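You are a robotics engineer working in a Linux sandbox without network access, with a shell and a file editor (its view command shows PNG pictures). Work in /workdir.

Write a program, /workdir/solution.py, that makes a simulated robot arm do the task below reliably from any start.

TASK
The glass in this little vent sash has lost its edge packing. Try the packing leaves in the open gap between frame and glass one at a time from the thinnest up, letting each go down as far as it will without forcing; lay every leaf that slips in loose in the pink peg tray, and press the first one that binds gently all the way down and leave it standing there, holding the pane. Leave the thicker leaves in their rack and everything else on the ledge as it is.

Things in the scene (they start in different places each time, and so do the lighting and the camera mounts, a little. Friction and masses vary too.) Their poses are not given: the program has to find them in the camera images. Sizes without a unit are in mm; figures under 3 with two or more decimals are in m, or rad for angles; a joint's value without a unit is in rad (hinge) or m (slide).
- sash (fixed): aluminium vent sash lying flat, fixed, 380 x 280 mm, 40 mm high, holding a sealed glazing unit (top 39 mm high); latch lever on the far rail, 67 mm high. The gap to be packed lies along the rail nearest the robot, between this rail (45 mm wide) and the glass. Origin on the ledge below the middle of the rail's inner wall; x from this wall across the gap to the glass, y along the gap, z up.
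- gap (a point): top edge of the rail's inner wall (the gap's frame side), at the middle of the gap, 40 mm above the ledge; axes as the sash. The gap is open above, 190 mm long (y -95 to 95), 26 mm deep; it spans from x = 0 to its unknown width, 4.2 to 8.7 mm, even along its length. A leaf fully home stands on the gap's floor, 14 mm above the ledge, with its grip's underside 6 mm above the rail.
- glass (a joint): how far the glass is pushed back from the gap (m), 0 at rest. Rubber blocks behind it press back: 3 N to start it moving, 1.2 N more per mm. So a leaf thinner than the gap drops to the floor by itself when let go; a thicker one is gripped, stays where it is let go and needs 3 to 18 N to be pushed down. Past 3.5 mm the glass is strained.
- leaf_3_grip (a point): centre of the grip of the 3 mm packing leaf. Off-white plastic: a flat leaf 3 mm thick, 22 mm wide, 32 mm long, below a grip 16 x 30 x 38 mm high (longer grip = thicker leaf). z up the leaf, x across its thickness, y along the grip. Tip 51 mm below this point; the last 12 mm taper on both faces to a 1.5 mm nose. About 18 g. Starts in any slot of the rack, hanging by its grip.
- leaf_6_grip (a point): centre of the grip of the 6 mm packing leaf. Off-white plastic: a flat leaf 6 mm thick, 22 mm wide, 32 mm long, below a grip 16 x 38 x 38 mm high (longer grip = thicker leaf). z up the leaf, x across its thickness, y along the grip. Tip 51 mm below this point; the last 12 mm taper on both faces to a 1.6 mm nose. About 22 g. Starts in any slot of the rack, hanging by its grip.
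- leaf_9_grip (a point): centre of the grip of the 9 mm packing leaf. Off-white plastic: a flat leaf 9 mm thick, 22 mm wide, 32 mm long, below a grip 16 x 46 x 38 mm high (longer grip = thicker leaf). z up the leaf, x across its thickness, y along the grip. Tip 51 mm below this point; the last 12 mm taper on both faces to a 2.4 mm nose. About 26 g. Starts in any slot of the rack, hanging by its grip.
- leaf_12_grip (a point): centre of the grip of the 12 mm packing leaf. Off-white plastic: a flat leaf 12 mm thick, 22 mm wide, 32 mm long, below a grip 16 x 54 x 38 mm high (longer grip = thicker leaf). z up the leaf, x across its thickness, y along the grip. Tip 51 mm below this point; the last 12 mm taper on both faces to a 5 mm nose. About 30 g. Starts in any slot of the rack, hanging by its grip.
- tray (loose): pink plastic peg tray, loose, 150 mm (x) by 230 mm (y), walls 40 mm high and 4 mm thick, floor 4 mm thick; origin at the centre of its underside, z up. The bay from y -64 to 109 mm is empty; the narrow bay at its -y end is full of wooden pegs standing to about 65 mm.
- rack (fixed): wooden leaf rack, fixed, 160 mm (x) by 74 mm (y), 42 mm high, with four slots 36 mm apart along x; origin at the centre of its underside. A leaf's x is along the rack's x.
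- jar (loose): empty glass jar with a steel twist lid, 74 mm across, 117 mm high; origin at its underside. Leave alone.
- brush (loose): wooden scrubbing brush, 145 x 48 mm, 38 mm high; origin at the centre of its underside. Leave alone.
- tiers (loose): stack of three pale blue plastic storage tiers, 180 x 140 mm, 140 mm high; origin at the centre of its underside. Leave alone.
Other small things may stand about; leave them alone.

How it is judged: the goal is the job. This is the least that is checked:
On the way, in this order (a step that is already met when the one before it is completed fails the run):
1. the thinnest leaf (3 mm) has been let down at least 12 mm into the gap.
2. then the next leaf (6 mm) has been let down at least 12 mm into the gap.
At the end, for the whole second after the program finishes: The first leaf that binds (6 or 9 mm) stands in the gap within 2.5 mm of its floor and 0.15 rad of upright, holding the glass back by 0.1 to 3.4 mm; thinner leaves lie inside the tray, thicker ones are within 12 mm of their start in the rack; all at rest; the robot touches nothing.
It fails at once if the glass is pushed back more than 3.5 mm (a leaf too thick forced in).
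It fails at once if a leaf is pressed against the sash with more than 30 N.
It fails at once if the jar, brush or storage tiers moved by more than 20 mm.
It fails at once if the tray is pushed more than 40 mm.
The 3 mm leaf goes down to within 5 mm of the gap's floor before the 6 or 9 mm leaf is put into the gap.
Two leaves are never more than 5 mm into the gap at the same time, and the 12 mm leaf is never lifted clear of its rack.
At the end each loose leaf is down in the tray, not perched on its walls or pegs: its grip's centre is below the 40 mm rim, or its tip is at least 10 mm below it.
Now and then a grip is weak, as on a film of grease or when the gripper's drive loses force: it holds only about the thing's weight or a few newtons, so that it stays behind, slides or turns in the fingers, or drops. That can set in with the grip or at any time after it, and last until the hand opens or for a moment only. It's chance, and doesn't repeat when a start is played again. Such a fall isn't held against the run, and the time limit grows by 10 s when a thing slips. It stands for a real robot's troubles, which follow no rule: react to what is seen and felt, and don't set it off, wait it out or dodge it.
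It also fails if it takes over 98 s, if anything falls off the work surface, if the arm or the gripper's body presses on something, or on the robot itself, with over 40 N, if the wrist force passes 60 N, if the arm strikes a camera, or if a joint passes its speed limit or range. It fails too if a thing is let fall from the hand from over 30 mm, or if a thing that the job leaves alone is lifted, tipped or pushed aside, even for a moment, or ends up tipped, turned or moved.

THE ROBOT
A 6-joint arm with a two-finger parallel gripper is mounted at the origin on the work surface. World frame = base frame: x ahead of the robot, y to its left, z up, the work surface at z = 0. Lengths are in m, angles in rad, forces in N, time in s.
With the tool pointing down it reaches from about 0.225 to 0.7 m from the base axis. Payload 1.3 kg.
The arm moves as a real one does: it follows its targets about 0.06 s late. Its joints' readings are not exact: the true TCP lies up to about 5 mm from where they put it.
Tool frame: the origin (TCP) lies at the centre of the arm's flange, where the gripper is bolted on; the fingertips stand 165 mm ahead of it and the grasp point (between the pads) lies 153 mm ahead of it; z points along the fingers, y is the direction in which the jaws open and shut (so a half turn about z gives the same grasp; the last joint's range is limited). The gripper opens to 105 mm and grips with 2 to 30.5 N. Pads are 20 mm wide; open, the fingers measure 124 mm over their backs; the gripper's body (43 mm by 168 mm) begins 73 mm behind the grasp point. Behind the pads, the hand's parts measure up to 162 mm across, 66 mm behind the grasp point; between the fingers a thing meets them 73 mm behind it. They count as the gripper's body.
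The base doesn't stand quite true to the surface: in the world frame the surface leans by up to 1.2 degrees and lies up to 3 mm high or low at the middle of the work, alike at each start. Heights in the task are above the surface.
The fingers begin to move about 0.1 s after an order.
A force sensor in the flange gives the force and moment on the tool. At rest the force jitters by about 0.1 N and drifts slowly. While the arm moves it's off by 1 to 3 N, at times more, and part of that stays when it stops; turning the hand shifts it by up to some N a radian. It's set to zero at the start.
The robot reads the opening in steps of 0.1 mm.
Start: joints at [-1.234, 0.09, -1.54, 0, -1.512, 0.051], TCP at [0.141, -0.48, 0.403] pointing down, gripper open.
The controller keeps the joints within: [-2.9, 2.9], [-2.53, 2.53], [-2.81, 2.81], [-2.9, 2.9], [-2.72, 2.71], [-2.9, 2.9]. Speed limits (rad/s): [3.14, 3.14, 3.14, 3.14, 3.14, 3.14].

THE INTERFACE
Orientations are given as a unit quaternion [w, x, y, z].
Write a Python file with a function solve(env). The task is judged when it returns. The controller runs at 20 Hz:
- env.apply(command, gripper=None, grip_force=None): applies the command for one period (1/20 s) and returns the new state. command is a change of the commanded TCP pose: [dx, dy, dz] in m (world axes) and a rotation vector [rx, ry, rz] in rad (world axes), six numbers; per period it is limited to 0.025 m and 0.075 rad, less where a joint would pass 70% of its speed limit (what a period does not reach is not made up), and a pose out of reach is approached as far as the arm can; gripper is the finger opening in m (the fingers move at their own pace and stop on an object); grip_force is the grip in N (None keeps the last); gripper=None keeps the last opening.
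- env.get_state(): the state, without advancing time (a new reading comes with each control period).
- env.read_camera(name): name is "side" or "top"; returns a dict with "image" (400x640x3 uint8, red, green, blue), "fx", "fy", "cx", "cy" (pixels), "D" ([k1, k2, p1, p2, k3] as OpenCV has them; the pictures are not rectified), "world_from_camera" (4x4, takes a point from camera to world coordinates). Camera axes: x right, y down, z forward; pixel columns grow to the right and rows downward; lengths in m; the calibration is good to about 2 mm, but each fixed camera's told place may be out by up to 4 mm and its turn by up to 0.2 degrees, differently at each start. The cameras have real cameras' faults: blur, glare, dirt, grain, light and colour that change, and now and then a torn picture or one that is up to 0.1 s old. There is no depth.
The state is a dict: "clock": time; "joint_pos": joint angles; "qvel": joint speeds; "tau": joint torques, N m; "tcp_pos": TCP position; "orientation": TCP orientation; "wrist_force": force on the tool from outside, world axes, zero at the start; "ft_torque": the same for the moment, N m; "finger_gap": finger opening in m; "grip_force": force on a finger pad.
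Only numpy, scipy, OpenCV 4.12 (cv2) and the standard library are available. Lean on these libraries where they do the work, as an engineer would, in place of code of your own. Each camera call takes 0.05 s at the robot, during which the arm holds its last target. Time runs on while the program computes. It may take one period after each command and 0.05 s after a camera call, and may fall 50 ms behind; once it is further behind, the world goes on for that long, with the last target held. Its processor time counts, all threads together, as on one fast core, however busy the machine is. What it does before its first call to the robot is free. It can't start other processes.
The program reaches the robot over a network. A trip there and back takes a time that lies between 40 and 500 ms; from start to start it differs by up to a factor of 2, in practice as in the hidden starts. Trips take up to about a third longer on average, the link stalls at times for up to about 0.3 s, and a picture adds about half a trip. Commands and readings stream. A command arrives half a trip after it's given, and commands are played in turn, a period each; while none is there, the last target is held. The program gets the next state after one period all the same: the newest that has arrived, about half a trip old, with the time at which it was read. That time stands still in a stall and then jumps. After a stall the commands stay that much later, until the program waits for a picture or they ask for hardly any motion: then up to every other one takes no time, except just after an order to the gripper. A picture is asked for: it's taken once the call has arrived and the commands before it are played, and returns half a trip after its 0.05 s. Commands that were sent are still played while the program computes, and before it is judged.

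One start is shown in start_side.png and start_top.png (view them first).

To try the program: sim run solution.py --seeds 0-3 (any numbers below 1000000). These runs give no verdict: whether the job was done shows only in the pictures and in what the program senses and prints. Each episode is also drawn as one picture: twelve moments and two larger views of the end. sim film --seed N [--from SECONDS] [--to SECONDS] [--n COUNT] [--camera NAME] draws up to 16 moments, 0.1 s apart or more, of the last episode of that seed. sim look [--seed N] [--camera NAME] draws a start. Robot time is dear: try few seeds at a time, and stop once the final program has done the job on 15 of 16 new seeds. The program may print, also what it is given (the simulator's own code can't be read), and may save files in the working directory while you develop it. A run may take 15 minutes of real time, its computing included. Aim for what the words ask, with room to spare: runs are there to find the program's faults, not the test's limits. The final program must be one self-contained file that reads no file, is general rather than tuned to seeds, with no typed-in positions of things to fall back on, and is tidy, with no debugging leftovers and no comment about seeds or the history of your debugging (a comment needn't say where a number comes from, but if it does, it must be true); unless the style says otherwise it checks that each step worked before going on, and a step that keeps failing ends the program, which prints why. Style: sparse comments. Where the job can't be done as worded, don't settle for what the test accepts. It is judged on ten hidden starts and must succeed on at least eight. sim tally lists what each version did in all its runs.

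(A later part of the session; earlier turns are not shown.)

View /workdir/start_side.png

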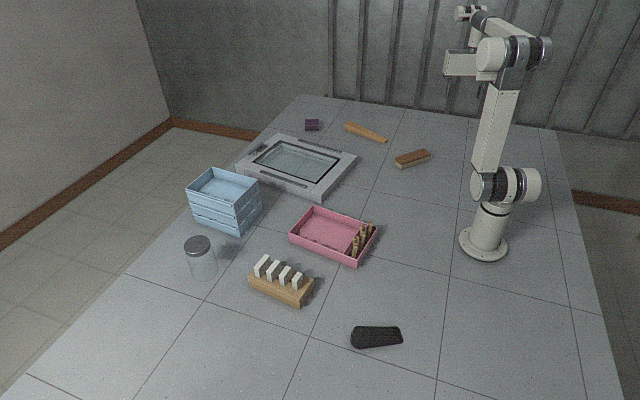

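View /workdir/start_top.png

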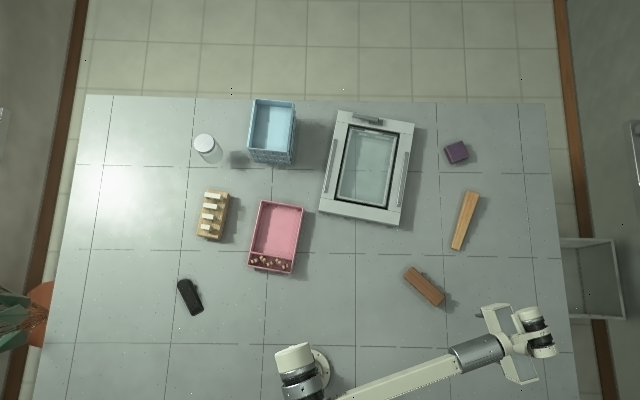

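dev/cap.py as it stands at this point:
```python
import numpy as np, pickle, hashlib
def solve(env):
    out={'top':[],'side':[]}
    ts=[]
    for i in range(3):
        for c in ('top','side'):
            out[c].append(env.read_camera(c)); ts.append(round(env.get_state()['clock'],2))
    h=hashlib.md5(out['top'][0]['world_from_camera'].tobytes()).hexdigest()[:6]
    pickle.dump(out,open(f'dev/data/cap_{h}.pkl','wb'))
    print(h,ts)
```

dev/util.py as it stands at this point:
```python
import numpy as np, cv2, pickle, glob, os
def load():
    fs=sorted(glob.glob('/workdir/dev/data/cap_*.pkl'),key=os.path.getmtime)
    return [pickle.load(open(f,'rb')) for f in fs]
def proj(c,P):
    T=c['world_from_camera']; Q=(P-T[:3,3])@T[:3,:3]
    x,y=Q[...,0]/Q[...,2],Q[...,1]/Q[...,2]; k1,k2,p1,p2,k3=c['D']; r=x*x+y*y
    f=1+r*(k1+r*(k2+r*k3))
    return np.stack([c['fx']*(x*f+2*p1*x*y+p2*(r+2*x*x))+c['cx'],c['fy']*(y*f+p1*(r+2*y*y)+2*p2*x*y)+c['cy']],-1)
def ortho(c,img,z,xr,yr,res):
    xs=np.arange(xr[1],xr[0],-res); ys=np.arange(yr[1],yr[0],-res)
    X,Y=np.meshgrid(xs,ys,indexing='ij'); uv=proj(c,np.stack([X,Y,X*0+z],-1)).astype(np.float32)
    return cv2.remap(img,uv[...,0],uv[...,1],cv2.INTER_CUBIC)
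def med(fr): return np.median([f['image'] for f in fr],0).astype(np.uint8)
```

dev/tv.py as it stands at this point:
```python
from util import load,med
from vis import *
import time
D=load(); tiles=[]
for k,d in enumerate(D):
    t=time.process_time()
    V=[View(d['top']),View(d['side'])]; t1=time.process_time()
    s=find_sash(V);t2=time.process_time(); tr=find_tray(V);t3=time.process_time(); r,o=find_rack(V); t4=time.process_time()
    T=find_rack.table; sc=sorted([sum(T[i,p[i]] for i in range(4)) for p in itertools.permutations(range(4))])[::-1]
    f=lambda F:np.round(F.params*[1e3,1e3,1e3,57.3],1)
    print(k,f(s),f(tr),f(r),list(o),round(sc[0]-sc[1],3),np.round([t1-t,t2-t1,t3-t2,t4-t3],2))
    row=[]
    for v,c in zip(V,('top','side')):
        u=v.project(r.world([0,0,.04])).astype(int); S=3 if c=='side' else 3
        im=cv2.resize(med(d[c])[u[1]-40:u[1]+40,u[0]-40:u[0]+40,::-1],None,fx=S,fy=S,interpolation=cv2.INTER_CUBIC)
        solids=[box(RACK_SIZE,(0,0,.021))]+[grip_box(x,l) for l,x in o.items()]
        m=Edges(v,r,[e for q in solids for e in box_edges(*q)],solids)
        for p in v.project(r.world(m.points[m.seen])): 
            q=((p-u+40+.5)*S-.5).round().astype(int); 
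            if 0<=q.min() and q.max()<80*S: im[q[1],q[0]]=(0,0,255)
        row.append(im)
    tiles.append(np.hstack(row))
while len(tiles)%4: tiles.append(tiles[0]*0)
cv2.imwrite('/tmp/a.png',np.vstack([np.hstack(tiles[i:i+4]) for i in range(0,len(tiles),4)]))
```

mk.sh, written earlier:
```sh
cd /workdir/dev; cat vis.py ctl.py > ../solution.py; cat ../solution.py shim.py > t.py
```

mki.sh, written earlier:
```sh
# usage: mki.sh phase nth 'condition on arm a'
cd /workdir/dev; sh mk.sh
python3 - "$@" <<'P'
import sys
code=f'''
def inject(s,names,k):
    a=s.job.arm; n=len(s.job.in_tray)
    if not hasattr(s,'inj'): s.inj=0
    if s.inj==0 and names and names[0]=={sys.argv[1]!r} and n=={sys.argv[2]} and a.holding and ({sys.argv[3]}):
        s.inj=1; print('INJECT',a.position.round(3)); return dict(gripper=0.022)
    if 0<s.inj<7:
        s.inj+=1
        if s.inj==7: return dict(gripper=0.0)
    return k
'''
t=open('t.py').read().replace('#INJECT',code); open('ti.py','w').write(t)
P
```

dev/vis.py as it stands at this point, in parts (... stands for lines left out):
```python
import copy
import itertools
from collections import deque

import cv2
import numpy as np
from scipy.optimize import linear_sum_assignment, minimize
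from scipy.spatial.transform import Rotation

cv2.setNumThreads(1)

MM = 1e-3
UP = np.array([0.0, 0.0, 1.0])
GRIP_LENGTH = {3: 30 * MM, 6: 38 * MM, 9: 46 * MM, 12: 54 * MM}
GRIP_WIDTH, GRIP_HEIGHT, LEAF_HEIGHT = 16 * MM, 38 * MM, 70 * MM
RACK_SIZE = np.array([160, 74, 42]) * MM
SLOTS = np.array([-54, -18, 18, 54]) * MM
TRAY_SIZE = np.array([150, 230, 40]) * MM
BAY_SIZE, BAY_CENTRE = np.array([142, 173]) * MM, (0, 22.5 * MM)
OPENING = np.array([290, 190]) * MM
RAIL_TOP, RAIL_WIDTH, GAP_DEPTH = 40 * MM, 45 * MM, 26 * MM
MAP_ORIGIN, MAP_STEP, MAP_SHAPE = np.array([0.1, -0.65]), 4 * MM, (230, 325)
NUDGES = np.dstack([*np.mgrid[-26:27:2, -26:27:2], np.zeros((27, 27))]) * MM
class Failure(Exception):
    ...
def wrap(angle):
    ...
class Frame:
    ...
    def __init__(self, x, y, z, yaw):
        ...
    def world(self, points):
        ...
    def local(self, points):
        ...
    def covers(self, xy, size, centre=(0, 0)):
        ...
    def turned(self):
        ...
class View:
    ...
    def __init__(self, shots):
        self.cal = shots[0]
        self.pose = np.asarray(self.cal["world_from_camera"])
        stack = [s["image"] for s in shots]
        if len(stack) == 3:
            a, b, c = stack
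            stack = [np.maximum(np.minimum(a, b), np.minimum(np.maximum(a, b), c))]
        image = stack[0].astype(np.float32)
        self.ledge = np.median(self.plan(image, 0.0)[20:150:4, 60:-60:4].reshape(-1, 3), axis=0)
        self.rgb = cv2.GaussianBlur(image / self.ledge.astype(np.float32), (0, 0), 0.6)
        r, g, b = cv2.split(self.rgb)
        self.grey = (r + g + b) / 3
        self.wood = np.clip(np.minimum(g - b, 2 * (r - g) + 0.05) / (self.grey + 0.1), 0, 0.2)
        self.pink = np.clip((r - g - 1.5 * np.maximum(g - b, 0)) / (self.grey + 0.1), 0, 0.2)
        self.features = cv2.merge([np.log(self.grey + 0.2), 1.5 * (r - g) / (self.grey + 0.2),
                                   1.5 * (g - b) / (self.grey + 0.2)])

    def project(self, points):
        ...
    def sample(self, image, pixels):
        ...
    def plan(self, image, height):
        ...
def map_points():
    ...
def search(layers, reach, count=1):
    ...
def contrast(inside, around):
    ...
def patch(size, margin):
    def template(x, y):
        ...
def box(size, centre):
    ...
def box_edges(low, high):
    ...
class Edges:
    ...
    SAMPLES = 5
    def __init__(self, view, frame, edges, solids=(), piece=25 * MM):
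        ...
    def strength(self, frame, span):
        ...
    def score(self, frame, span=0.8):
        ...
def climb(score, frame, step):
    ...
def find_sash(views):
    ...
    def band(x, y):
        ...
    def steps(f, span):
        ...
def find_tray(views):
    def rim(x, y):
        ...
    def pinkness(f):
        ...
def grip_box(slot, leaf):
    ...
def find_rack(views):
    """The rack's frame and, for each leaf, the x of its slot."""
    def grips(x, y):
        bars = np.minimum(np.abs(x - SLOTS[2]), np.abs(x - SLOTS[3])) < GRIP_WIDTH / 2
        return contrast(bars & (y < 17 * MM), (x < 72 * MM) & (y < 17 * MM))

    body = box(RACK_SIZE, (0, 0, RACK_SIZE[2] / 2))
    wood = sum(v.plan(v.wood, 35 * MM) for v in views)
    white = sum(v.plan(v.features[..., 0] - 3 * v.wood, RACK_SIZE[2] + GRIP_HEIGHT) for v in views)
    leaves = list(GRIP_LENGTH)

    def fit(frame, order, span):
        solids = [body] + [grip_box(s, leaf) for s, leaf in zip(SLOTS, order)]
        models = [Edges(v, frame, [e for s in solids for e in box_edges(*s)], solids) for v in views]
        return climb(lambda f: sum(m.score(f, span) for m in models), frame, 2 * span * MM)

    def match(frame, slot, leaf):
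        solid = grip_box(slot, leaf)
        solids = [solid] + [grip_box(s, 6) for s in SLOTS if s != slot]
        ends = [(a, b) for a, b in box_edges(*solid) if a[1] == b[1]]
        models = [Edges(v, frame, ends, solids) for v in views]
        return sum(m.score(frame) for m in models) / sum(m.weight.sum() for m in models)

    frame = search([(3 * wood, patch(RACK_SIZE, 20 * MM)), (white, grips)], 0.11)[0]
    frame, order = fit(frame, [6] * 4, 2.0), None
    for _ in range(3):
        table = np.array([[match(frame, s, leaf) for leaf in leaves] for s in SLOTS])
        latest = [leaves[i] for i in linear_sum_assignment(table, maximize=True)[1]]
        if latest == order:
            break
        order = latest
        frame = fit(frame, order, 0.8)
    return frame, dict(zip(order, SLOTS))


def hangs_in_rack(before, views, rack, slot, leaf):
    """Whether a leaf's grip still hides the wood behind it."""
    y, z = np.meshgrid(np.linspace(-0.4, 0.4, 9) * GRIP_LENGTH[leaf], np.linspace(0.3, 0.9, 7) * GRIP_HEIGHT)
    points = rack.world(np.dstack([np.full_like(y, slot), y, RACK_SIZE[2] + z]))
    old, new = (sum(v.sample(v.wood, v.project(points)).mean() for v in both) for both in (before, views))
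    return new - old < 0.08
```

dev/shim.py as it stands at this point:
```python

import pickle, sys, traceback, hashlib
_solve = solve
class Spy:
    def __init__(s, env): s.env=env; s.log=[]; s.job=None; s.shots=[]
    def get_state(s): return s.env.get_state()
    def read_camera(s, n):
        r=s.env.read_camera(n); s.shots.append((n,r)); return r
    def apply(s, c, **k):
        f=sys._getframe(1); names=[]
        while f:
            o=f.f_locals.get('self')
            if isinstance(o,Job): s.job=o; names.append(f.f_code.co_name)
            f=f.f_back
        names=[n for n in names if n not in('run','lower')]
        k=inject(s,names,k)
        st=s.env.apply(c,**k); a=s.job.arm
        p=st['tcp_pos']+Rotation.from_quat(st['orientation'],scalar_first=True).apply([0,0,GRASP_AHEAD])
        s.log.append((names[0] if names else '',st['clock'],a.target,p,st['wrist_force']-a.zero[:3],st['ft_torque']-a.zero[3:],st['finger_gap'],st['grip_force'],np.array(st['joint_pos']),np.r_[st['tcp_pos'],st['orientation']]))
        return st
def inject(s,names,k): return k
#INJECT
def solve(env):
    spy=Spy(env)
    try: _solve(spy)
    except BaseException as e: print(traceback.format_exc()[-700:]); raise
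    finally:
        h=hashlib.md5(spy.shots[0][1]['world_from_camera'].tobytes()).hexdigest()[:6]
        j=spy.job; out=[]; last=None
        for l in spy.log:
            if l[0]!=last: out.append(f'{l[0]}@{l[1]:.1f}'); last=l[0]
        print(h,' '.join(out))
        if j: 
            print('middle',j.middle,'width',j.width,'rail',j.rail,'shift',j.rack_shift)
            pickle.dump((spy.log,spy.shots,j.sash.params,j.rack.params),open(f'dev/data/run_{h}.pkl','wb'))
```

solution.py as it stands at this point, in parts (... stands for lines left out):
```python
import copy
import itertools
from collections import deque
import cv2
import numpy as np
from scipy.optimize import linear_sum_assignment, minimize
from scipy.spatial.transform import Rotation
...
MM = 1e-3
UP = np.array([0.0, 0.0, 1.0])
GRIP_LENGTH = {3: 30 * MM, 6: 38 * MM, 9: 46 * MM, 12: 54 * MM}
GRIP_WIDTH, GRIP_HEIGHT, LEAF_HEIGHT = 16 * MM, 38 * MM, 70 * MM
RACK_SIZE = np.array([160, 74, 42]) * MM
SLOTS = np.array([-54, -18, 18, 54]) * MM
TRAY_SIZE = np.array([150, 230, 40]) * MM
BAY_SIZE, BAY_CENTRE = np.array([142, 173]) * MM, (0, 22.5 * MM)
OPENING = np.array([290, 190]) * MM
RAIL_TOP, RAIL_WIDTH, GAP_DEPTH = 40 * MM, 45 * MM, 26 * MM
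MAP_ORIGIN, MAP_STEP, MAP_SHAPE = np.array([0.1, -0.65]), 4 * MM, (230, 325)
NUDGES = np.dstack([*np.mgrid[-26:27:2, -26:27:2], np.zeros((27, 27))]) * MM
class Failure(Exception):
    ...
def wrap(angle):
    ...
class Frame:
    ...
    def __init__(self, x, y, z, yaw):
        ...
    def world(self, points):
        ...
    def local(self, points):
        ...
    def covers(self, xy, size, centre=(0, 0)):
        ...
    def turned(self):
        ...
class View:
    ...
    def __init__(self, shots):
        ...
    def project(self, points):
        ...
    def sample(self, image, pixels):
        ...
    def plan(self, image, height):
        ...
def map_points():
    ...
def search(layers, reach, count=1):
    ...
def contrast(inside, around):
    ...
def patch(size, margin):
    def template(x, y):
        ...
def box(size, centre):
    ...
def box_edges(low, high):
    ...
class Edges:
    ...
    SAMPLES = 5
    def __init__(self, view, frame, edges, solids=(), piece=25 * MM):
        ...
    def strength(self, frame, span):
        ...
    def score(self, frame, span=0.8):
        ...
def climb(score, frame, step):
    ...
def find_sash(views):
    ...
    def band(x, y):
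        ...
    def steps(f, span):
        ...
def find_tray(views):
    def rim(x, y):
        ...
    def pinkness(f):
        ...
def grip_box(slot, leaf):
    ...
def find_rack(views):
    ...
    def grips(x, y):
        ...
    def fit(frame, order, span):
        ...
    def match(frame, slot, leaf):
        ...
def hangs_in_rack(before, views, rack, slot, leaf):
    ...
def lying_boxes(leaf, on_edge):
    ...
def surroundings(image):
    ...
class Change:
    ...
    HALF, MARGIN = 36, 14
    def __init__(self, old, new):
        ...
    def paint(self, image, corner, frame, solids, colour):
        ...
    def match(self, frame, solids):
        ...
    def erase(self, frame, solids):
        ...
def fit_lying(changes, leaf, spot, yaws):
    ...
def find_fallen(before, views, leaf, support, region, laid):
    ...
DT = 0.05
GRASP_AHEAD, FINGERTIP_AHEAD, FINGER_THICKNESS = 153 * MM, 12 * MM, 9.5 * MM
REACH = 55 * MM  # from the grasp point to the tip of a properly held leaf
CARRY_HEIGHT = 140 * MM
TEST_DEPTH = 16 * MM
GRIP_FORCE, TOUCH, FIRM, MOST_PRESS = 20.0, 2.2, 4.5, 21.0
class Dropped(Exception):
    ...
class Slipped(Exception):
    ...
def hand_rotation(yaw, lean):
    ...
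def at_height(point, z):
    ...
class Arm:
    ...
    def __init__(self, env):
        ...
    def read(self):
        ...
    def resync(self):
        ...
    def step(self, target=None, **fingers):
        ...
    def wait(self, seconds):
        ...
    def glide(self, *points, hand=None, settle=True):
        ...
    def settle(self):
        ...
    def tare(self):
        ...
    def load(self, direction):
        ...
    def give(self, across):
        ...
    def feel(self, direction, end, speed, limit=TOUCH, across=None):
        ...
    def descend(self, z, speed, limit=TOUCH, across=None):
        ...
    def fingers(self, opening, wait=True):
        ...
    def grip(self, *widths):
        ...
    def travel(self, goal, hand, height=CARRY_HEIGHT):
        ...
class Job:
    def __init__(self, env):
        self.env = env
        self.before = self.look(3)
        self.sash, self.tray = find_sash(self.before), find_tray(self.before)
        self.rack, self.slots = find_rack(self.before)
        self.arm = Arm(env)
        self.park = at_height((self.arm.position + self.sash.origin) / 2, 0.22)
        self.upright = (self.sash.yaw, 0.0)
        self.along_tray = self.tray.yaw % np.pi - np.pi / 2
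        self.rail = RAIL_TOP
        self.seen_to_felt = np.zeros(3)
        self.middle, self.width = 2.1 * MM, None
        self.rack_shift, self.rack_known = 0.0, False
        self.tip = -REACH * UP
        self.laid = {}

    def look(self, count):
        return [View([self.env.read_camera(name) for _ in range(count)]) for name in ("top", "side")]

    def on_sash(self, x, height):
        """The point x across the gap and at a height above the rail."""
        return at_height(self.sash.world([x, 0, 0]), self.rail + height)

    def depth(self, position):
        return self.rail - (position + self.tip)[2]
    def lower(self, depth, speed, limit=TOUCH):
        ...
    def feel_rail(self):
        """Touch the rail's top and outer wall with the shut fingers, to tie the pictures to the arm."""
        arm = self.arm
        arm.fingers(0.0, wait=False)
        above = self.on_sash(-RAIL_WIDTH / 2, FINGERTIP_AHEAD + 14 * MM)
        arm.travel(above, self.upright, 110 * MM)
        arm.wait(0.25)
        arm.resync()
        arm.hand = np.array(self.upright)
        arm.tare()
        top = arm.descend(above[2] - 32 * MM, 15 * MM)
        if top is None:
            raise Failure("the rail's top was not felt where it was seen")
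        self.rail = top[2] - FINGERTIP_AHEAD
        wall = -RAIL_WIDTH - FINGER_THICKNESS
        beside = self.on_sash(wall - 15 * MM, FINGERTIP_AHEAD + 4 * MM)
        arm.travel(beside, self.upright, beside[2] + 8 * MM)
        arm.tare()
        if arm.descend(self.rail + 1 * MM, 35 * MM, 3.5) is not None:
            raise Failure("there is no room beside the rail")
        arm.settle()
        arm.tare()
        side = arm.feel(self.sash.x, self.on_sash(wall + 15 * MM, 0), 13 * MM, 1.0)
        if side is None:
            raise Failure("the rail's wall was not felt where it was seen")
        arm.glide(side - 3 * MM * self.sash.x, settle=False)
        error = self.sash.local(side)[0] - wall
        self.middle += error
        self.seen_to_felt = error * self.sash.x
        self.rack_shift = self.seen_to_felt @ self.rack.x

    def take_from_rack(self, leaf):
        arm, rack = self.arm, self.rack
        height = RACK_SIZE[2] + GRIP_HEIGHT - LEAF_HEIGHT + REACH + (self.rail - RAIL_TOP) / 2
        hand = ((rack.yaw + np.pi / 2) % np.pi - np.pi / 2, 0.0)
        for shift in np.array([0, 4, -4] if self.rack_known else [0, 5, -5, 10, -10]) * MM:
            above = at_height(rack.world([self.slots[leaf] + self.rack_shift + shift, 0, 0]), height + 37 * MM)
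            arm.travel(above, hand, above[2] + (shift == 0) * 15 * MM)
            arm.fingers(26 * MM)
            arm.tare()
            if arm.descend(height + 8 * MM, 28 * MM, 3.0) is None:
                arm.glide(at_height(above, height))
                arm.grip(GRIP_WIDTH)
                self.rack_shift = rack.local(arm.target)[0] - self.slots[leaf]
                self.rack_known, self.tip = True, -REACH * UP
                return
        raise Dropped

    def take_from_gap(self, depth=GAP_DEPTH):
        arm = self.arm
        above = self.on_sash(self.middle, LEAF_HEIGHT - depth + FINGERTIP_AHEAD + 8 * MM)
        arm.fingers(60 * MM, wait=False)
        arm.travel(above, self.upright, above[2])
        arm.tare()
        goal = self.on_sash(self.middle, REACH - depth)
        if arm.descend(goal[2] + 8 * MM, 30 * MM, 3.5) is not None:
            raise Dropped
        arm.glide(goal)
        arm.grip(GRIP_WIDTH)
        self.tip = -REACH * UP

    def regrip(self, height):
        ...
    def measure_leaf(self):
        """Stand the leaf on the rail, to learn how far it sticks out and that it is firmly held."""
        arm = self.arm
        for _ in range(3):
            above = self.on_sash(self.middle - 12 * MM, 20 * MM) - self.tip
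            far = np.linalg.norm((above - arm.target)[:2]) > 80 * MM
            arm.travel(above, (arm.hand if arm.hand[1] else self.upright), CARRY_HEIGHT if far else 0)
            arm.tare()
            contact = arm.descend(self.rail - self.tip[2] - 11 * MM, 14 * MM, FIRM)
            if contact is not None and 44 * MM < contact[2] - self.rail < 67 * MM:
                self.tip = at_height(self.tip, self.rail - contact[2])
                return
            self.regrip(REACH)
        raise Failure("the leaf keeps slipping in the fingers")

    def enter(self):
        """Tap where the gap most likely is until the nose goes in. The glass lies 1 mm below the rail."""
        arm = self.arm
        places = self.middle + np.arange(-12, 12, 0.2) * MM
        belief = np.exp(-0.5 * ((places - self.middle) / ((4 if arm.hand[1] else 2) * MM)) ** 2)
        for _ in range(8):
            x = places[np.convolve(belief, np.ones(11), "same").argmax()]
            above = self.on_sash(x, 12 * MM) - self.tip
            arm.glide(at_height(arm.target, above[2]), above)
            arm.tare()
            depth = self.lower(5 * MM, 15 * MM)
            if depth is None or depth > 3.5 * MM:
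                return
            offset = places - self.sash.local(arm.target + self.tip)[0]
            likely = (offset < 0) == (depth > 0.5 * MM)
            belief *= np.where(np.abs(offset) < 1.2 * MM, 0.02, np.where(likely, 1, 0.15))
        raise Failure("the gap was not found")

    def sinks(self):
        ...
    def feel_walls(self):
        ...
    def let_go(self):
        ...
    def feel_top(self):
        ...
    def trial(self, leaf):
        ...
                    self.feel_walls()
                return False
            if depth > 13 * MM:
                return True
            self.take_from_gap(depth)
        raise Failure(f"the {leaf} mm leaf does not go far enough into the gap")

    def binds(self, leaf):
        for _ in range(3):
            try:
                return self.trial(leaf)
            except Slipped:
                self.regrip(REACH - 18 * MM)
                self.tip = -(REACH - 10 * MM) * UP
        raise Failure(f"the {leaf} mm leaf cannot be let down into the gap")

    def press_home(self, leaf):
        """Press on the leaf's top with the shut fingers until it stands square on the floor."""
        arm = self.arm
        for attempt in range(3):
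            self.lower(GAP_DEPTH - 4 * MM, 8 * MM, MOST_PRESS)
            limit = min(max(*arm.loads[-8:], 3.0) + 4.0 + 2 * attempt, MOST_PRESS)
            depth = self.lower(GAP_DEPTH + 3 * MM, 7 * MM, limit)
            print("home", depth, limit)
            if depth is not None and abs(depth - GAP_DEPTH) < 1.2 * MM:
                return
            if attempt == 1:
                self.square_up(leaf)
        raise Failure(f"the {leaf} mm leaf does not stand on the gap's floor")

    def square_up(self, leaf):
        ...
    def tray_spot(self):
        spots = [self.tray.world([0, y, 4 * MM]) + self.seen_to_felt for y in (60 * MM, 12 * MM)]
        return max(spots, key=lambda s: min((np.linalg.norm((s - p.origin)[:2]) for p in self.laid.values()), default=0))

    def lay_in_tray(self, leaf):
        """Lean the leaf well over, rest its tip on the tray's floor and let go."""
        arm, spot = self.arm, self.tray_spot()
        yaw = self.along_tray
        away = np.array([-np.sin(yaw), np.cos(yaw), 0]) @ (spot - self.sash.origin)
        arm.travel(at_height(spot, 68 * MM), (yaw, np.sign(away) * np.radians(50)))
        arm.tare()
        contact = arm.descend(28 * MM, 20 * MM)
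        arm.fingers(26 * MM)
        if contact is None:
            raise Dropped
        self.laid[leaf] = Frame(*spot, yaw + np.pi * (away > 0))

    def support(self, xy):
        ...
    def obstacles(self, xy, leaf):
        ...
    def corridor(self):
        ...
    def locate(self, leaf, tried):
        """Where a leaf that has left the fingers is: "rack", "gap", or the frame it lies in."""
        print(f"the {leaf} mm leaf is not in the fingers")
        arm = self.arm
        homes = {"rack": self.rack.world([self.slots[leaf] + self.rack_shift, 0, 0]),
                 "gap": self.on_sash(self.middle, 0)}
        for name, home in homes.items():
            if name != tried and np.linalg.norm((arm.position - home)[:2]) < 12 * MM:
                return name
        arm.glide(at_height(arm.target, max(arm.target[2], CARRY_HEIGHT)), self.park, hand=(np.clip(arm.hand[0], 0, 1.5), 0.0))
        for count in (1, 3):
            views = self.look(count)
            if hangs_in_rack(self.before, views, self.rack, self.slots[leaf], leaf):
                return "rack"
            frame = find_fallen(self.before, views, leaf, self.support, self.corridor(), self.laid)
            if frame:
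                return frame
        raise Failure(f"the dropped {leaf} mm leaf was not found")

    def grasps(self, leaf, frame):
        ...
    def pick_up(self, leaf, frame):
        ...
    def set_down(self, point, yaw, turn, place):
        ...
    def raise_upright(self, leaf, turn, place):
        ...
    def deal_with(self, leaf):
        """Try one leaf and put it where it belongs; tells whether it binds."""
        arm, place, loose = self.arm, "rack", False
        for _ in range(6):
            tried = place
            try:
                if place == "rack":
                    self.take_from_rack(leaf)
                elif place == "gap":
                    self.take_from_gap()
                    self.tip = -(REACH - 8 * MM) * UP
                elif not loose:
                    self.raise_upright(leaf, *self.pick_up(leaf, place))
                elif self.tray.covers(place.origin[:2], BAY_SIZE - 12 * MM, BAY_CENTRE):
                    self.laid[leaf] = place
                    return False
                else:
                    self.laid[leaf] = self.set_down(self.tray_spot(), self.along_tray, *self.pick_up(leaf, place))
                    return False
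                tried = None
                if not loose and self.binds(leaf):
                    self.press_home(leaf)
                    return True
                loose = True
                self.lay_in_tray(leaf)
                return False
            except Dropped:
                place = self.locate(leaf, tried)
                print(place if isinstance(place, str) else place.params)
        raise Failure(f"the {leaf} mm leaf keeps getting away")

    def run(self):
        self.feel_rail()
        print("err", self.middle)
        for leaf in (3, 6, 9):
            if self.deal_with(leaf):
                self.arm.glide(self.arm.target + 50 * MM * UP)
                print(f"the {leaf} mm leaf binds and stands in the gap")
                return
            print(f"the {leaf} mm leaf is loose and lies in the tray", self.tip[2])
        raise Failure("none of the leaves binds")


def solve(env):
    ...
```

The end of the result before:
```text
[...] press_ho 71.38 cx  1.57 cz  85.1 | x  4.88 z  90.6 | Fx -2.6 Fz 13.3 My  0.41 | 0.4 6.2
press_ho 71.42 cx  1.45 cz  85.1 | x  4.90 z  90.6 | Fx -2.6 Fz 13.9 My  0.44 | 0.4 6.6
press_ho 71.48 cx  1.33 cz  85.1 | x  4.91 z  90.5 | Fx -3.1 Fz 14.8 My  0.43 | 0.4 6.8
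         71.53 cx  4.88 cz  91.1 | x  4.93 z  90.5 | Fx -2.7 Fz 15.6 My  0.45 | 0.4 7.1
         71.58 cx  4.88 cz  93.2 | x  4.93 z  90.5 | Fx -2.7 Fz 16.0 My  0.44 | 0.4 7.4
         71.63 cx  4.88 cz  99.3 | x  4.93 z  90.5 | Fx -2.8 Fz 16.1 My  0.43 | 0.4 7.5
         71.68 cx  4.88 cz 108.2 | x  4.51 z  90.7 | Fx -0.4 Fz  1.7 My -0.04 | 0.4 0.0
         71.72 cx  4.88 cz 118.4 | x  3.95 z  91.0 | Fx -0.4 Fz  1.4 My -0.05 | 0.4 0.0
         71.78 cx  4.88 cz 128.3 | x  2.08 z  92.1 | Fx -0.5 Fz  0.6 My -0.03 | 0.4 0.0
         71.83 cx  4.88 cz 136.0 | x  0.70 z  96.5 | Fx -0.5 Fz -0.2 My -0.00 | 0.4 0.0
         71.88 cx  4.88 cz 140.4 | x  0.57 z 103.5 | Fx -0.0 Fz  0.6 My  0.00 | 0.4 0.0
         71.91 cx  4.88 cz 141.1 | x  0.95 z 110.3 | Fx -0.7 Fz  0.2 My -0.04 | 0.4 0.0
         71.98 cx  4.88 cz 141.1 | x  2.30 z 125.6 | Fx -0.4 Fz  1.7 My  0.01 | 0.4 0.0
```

```bash
cd /workdir; sim run dev/cap.py --seeds 100-139 >/dev/null; cd dev; cat > tv.py <<'E'
from util import load,med
import sys; sys.path.insert(0,'..')
from solution import *; import solution
D=load()[int(sys.argv[1]):]; tiles=[]; L=solution.linear_sum_assignment; T=[]
def lsa(t,**k): T.append(t); return L(t,**k)
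solution.linear_sum_assignment=lsa
np.set_printoptions(suppress=True)
for k,d in enumerate(D):
    V=[View(d['top']),View(d['side'])]
    s=find_sash(V); tr=find_tray(V); r,o=find_rack(V)
    t=T[-1]; sc=sorted([sum(t[i,p[i]] for i in range(4)) for p in itertools.permutations(range(4))])[::-1]
    f=lambda F:np.round(F.params*[1e3,1e3,1e3,57.3]).astype(int)
    print(k,f(s),f(tr),f(r),list(o),round(sc[0],2),round(sc[0]-sc[1],3))
    v=V[1]; u=v.project(r.world([0,0,.04])).astype(int); S=3
    im=cv2.resize(med(d['side'])[u[1]-38:u[1]+38,u[0]-40:u[0]+40,::-1],None,fx=S,fy=S,interpolation=cv2.INTER_CUBIC)
    solids=[box(RACK_SIZE,(0,0,.021))]+[grip_box(x,l) for l,x in o.items()]
    m=Edges(v,r,[e for q in solids for e in box_edges(*q)],solids)
    for p in v.project(r.world(m.points[m.seen])):
        q=((p-u+[40,38]+.5)*S-.5).round().astype(int)
        if 0<=q.min() and q[0]<80*S and q[1]<76*S: im[q[1],q[0]]=(0,0,255)
    tiles.append(im)
while len(tiles)%8: tiles.append(tiles[0]*0)
cv2.imwrite('/tmp/a.png',np.vstack([np.hstack(tiles[i:i+8]) for i in range(0,len(tiles),8)]))
E
OMP_NUM_THREADS=1 python3 tv.py 16
python3 - <<'E'
import pickle,glob,numpy as np,itertools
res={}
for h in '283c6f 8eb61b 83d74f 87eda6 97133d 9eb9f7 06f742'.split():
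    log=pickle.load(open(f'data/run_{h}.pkl','rb'))[0]
    for k,g in itertools.groupby(log,key=lambda l:l[0]):
        g=list(g); f=np.array([l[4][2] for l in g])
        seg={'feel_top':f[-24:-8],'enter':f[-14:],'sinks':f[:-7],'measure_leaf':f[-28:-7],'take_from_rack':f[-32:-14]}.get(k)
        if seg is not None and len(seg)>4: res.setdefault(k,[]).append(np.minimum(np.minimum(seg[2:],seg[1:-1]),seg[:-2]).max())
for k,v in res.items(): print(k,np.sort(v).round(1))
E
```

View /tmp/a.png

```text
0 [ 487 -169    5   -5] [461 149   5 -95] [528 308   9  -4] [12, 3, 9, 6] 1.64 0.122
1 [ 540 -190    3    2] [445 132   3 -82] [528 305   4   5] [6, 12, 9, 3] 1.85 0.138
2 [ 535 -178   -8  -12] [472 107  -9 -86] [513 301  -7  -6] [3, 12, 6, 9] 1.83 0.151
3 [ 495 -193    0    9] [463 128   3 -91] [508 323   4   7] [12, 6, 3, 9] 1.78 0.111
4 [ 529 -162    0   -9] [478 139  -3 -95] [504 337   1   1] [6, 9, 12, 3] 1.59 0.12
5 [ 545 -219   -1   -1] [454 148  -1 -96] [492 295  -2 -13] [6, 9, 3, 12] 1.98 0.185
6 [ 514 -134    4    0] [447 140   5 -89] [501 311   7   7] [3, 6, 9, 12] 1.55 0.089
7 [ 524 -187   -8    6] [ 443  121  -12 -101] [483 332 -10  -8] [12, 3, 6, 9] 1.85 0.155
8 [ 536 -171   -5   -4] [485 119  -8 -99] [500 325  -4   1] [3, 6, 9, 12] 1.79 0.164
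9 [ 528 -176   12    0] [447 108   7 -94] [ 253 -421  -40   34] [12, 9, 6, 3] 1.11 0.004
10 [ 514 -160  -12   -4] [453 109 -12 -92] [504 341 -11   1] [3, 12, 9, 6] 1.85 0.169
11 [ 490 -211   -4    4] [490 109  -6 -97] [491 301  -3   6] [12, 3, 9, 6] 1.92 0.145
12 [ 480 -147    5  -12] [ 470  131    6 -102] [485 332  10   9] [12, 3, 6, 9] 2.02 0.158
13 [ 484 -206   -2    3] [475 116   1 -86] [474 331   2   3] [12, 6, 9, 3] 1.89 0.14
14 [ 525 -213   -3    5] [494 107  -4 -94] [524 296  -2 -15] [3, 9, 12, 6] 1.92 0.169
15 [ 524 -170    0    8] [445 128   2 -85] [483 316   4  -9] [6, 12, 9, 3] 1.78 0.179
16 [ 484 -146    3   11] [490 139   1 -90] [487 321   4 -10] [3, 9, 6, 12] 1.65 0.158
17 [ 534 -204   -3   -4] [ 455  110   -2 -102] [479 325   3  -5] [9, 12, 6, 3] 1.96 0.184
18 [ 538 -143    3   -7] [449 138   4 -81] [496 339   5   8] [9, 12, 3, 6] 1.78 0.127
19 [ 542 -157   -6   -9] [441 123  -6 -87] [502 349   0  11] [3, 6, 9, 12] 1.66 0.109
20 [ 539 -220   -6    4] [443 139  -8 -95] [531 324  -5  -1] [3, 6, 12, 9] 1.81 0.177
21 [ 516 -201   -8    2] [ 471  119   -5 -102] [488 294  -5   5] [9, 3, 6, 12] 1.92 0.13
22 [ 528 -206    6   -8] [479 126   4 -94] [521 339   7   3] [3, 6, 9, 12] 1.77 0.141
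23 [ 520 -210    3   -8] [483 145   5 -80] [517 339   7  -7] [12, 3, 9, 6] 1.81 0.144
24 [ 528 -159   -7    6] [443 148  -7 -91] [492 316   2 -10] [12, 9, 6, 3] 1.69 0.145
25 [ 531 -180   -1   -8] [484 143   0 -86] [487 302   0   7] [12, 6, 3, 9] 1.85 0.119
26 [ 476 -146   -1   12] [481 121  -2 -85] [502 299   0 -11] [6, 3, 9, 12] 1.67 0.143
27 [ 478 -201    3   10] [446 115   1 -83] [485 297   4  -9] [9, 3, 6, 12] 1.83 0.176
28 [ 497 -199    3   10] [ 452  120    1 -101] [519 309   7  13] [6, 3, 12, 9] 1.89 0.14
29 [ 521 -182   -5   -2] [486 139  -3 -80] [499 317  -1  -4] [9, 12, 6, 3] 1.92 0.194
30 [ 506 -209    1   -2] [439 151   8 -96] [511 297   7   8] [9, 6, 3, 12] 2.01 0.101
31 [ 516 -171   -2   -9] [435 131  -3 -85] [505 338   0   5] [9, 12, 6, 3] 1.92 0.135
32 [ 488 -157   -5   10] [491 140  -8 -92] [530 309  -4  14] [3, 12, 6, 9] 1.85 0.134
33 [ 540 -179    1    2] [472 144   1 -84] [500 324   5   5] [6, 3, 9, 12] 1.85 0.124
34 [ 541 -183   -3    7] [481 107  -4 -94] [481 309  -1  -4] [3, 12, 6, 9] 1.78 0.129
35 [ 513 -201   -9   12] [482 129  -9 -95] [522 323  -7 -10] [12, 6, 3, 9] 2.0 0.168
36 [ 486 -210   -6   -3] [462 138  -2 -93] [481 337  -1 -10] [9, 3, 6, 12] 1.75 0.151
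37 [ 533 -195    7    3] [439 129   5 -78] [474 319   8   9] [9, 3, 6, 12] 1.91 0.12
38 [ 517 -159   -3   11] [451 115  -3 -81] [475 327  -1  -6] [6, 9, 12, 3] 1.89 0.184
39 [ 507 -175   -5  -11] [ 476  116   -7 -102] [523 331  -4 -10] [3, 12, 6, 9] 1.78 0.18
take_from_rack [-0.4 -0.2  0.   0.1  0.2  0.2  0.3  0.3  0.3  0.3  0.3  0.4  0.4  0.4
  0.4  0.5  0.5  0.6  0.7  0.7  0.7  0.8]
measure_leaf [-0.2 -0.   0.1  0.3  0.4  0.4  0.4  0.5  0.5  0.6  0.6  0.6  0.6  0.7
  0.7  0.7  0.8  1.   1.1  1.2  1.3  2.7]
enter [-0.3 -0.1 -0.1  0.   0.1  0.1  0.2  0.3  0.3  0.4  0.4  0.4  0.4  0.5
  0.6  0.6  0.7  0.8  0.8  1. ]
sinks [0.2 0.2 0.3 0.5 0.5 0.5 0.6 0.8 0.8 0.8 0.9 0.9]
feel_top [0.2 0.4 0.4 0.5 0.6 0.8 0.9 1.3]
```

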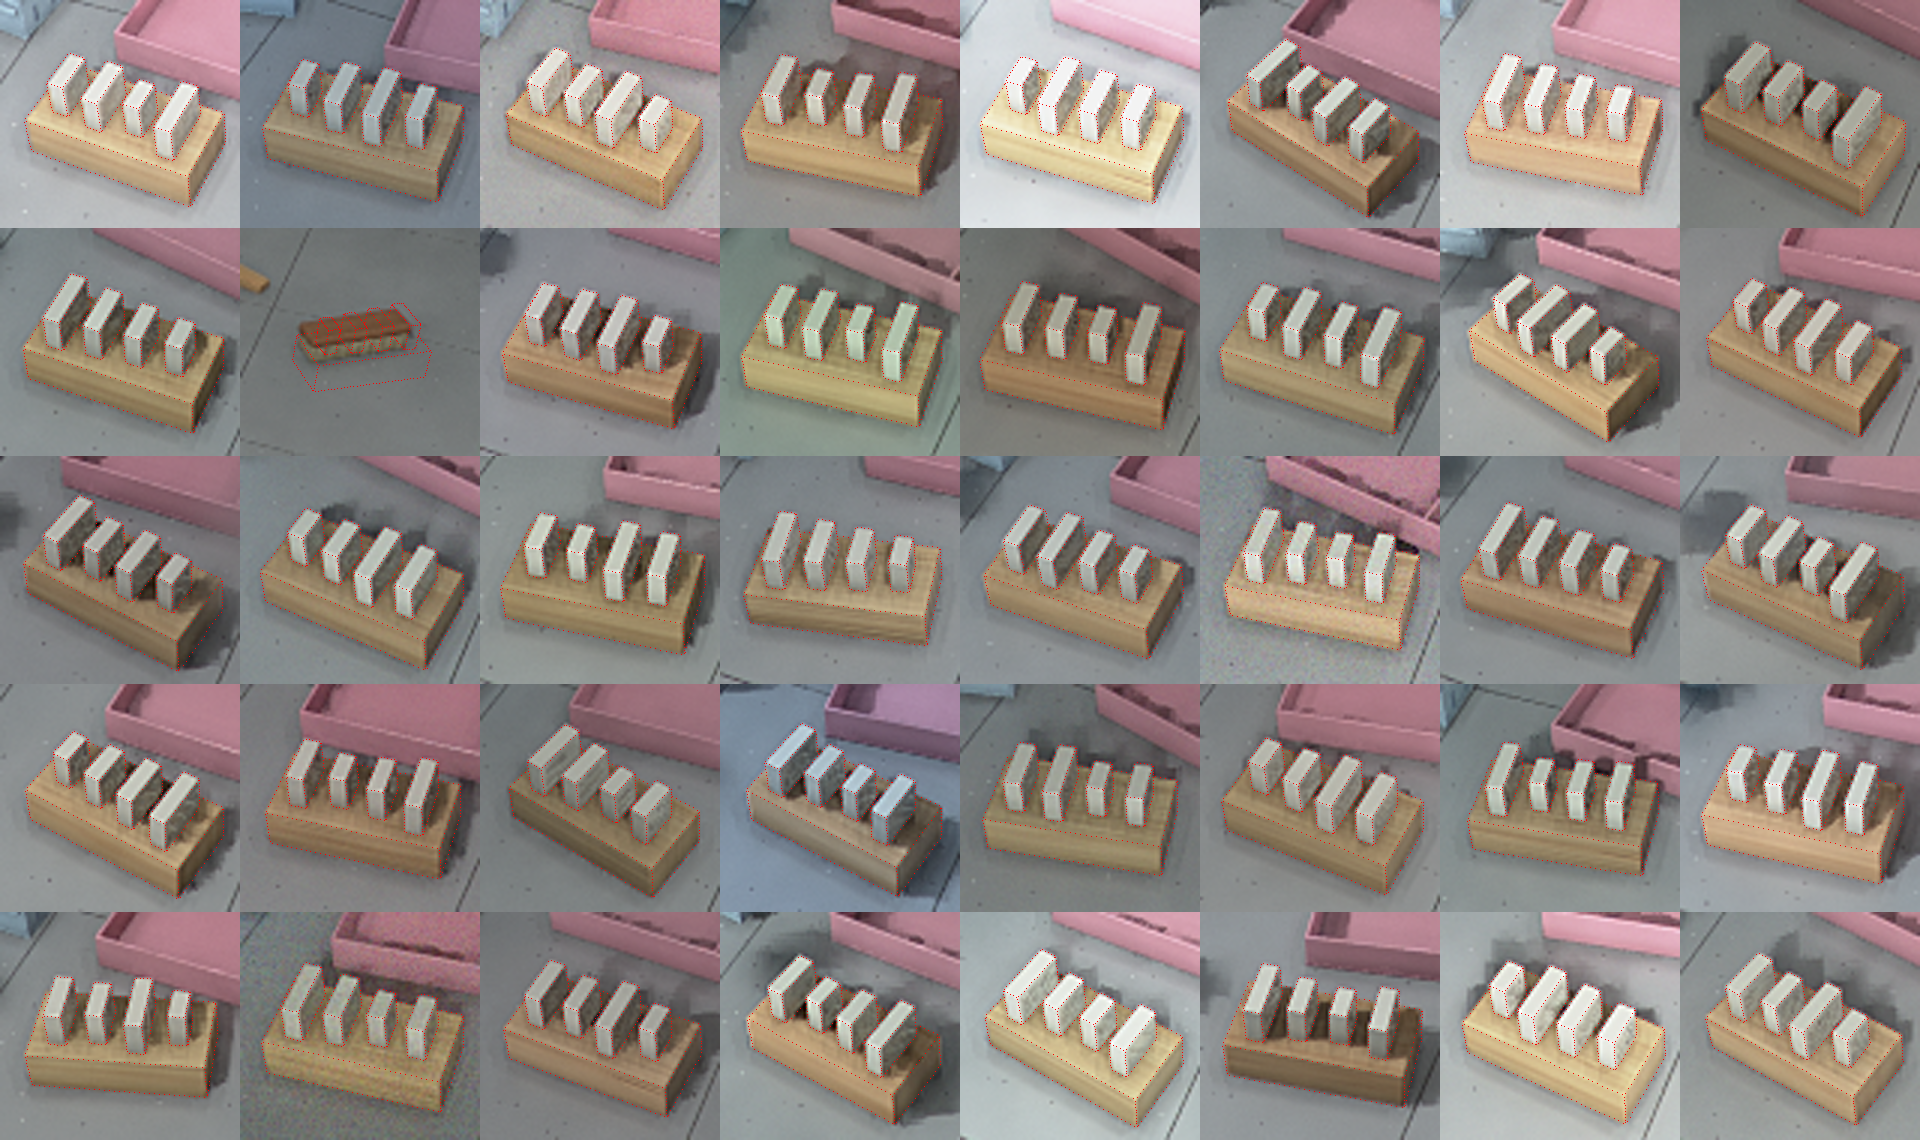

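```bash
cd /workdir/dev; python3 - <<'E'
s=open('vis.py').read()
def rep(a,b):
    global s
    assert a in s,a
    s=s.replace(a,b)
a=s.index("    frame = search([(3 * wood"); b=s.index("def hangs_in_rack")
s=s[:a]+'''    for frame in search([(3 * wood, patch(RACK_SIZE, 20 * MM)), (white, grips)], 0.11, 4):
        frame, order = fit(frame, [6] * 4, 2.0), None
        for _ in range(3):
            table = [{leaf: match(frame, slot, leaf) for leaf in GRIP_LENGTH} for slot in SLOTS]
            ranked = sorted((sum(row[leaf] for row, leaf in zip(table, p)), p)
                            for p in itertools.permutations(GRIP_LENGTH))
            if ranked[-1][1] == order:
                break
            order = ranked[-1][1]
            frame = fit(frame, order, 0.8)
        if ranked[-1][0] - ranked[-2][0] > 0.045 and abs(frame.origin[2]) < 25 * MM:
            return frame, dict(zip(order, SLOTS))
    raise Failure("no rack with four distinct leaves was found")


'''+s[b:]
rep("    leaves = list(GRIP_LENGTH)\n","")
rep("linear_sum_assignment, minimize","minimize")
rep('''        self.ledge = np.median(''','''        ledge = np.median(''')
rep("self.ledge.astype","ledge.astype")
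open('vis.py','w').write(s)

s=open('ctl.py').read()
rep('''        self.before = self.look(3)
        self.sash, self.tray = find_sash(self.before), find_tray(self.before)
        self.rack, self.slots = find_rack(self.before)
''','''        self.survey()
''')
rep('''    def on_sash(self''','''    def survey(self):
        for tries_left in (2, 1, 0):
            try:
                self.before = self.look(3)
                self.sash, self.tray = find_sash(self.before), find_tray(self.before)
                self.rack, self.slots = find_rack(self.before)
                return
            except Failure:
                if not tries_left:
                    raise

    def on_sash(self''')
rep("above[2] - 32 * MM, 15 * MM)","above[2] - 32 * MM, 15 * MM, FIRM)")
rep('''        self.laid = {}
''','''        self.home = None  # "rack" or "gap" while the leaf would stay there if it slipped
        self.laid = {}
''')
rep('''        hand = ((rack.yaw + np.pi / 2)''','''        self.home = "rack"
        hand = ((rack.yaw + np.pi / 2)''')
rep('''        arm.fingers(60 * MM, wait=False)
''','''        self.home = "gap"
        arm.fingers(60 * MM, wait=False)
''')
rep('''CARRY_HEIGHT if far else 0)
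''','''CARRY_HEIGHT if far else 0)
            self.home = None
''')
rep('''            if depth is None or depth > 3.5 * MM:
''','''            if depth is None or depth > 3.5 * MM:
                self.home = "gap"
''')
rep('''        for name, home in homes.items():
            if name != tried and np.linalg.norm((arm.position - home)[:2]) < 12 * MM:
                return name
''','''        if self.home not in (None, tried) and np.linalg.norm((arm.position - homes[self.home])[:2]) < 12 * MM:
            return self.home
        self.home = None
''')
a=s.index("    def binds(self"); b=s.index("    def press_home")
s=s[:a]+'''    def binds(self, leaf):
        """The trial's verdict; one at odds with the gap's measured width has to come twice."""
        doubted = False
        for _ in range(4):
            try:
                verdict = self.trial(leaf)
                play = min(self.width, 8.5 * MM) - leaf * MM
                if doubted or leaf == 3 or abs(play) < 0.4 * MM or verdict == (play < 0):
                    return verdict
                doubted = True
                if verdict:
                    self.take_from_gap(TEST_DEPTH)
            except Slipped:
                self.regrip(REACH - 18 * MM)
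            self.tip = -(REACH - 9 * MM) * UP
        raise Failure(f"the {leaf} mm leaf cannot be let down into the gap")

'''+s[b:]
rep('''        contact = arm.descend(28 * MM, 20 * MM)
        arm.fingers(26 * MM)
        if contact is None:
            raise Dropped
''','''        if arm.descend(30 * MM, 20 * MM) is None:
            print("the leaf gives way in the fingers; letting it go just above the tray's floor")
        arm.fingers(26 * MM)
''')
rep("(60 * MM, 12 * MM)","(62 * MM, 16 * MM)")
rep('''            print("home", depth, limit)
''','')
rep('''        print("err", self.middle)
''','')
rep('''                print(place if isinstance(place, str) else place.params)
''','')
rep(', self.tip[2])\n        raise Failure("none',')\n        raise Failure("none')
rep("arm, place, loose = self.arm, \"rack\", False","place, loose = \"rack\", False")
open('ctl.py','w').write(s)
s=open('shim.py').read()
rep("def inject(s,names,k): return k",'''def inject(s,names,k): return k
def traced(name):
    f=getattr(Job,name)
    def g(self,*a):
        r=f(self,*a); print('   ',name,getattr(r,'params',np.zeros(0)).round(3),r if not hasattr(r,'params') else '',np.round(self.tip*1e3,1),round(self.arm.state['clock'],1)); return r
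    setattr(Job,name,g)
for n in ('locate','pick_up','trial','feel_top'): traced(n)''')
rep("            print('middle'","            print('final depth',round(j.depth(min((l[3] for l in spy.log[-45:]),key=lambda p:p[2]))*1e3,1),end=' ')\n            print('middle'")
open('shim.py','w').write(s)
E
sh mk.sh; python3 - <<'E'
from util import load
import sys,time; sys.path.insert(0,'..')
from solution import *
for k,d in enumerate(load()):
    V=[View(d['top']),View(d['side'])]; t=time.time(); r,o=find_rack(V)
    if k==25 or not(.46<r.origin[0]<.55 and .28<r.origin[1]<.36): print(k,r.params,list(o),time.time()-t)
E
sh mki.sh measure_leaf 1 'a.position[1]<0.1'; cd ..; sim run dev/ti.py --seeds 25 | grep -v drawn; sh dev/mki.sh lay_in_tray 0 'a.position[1]>-0.16 and a.position[2]>0.12'; sim run dev/ti.py --seeds 3 | grep -v drawn
```

```text
25 [ 0.48028192  0.31150522  0.00565684 -0.11719243] [3, 12, 9, 6] 0.5867526531219482
seed 25: ran (65.81 s, 1.32 s of it while the program computed)
  peaks (forces smoothed over 0.04 s; joint_speed as a share of its limit): {'wrist_N': 15.29, 'joint_speed': 0.5}
  printed:
        trial [] False [ -0.   -0.  -54.7] 23.1
    the 3 mm leaf is loose and lies in the tray
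    INJECT [0.508 0.086 0.139]
    the 6 mm leaf is not in the fingers
        locate [ 0.494 -0.149  0.04   2.979]  [ -0.  -0. -55.] 34.4
        pick_up [] (0, array([0, 0, 0])) [ -0.  -0. -55.] 42.2
        feel_top [] 0.016949840456773918 [ -0.  -0. -82.] 61.6
        trial [] True [ -0.  -0. -82.] 61.6
    the 6 mm leaf binds and stands in the gap
    9eb9f7 feel_rail@1.6 take_from_rack@9.5 measure_leaf@14.3 enter@18.6 sinks@20.4 feel_walls@22.1 lay_in_tray@23.1 take_from_rack@27.5 measure_leaf@31.2 locate@33.3 pick_up@35.3 set_down@42.2 raise_upright@45.4 measure_leaf@49.4 enter@51.4 trial@53.4 let_go@55.2 feel_top@59.8 press_home@61.7 @63.6
    final depth 26.3 middle 0.0058936634651915116 width 0.004093028007642329 rail 0.03472143857197661 shift 0.004116924941580433
1 run
seed 3: ran (63.53 s, 1.1 s of it while the program computed)
  peaks (forces smoothed over 0.04 s; joint_speed as a share of its limit): {'wrist_N': 18.59, 'joint_speed': 0.5}
  printed:
        trial [] False [ -0.   -0.  -46.6] 24.3
    INJECT [ 0.489 -0.144  0.142]
    the 3 mm leaf is not in the fingers
        locate [ 0.513 -0.069  0.04   3.59 ]  [ -0.   -0.  -46.6] 28.2
        pick_up [] (0, array([0, 0, 0])) [ -0.   -0.  -46.6] 37.8
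    the 3 mm leaf is loose and lies in the tray
        feel_top [] 0.017718536155045067 [ -0.  -0. -82.] 59.3
        trial [] True [ -0.  -0. -82.] 59.3
    the 6 mm leaf binds and stands in the gap
    3a919f feel_rail@2.0 take_from_rack@9.4 measure_leaf@14.5 enter@19.5 sinks@21.3 feel_walls@23.1 lay_in_tray@24.3 locate@25.9 pick_up@29.0 set_down@37.9 take_from_rack@41.5 measure_leaf@48.2 enter@52.5 sinks@54.5 trial@55.0 let_go@56.1 feel_top@57.2 press_home@59.3 @61.3
    final depth 26.3 middle 0.0018131928162480986 width 0.004631847553550317 rail 0.03480700430304366 shift -4.171766207771571e-05
1 run
```

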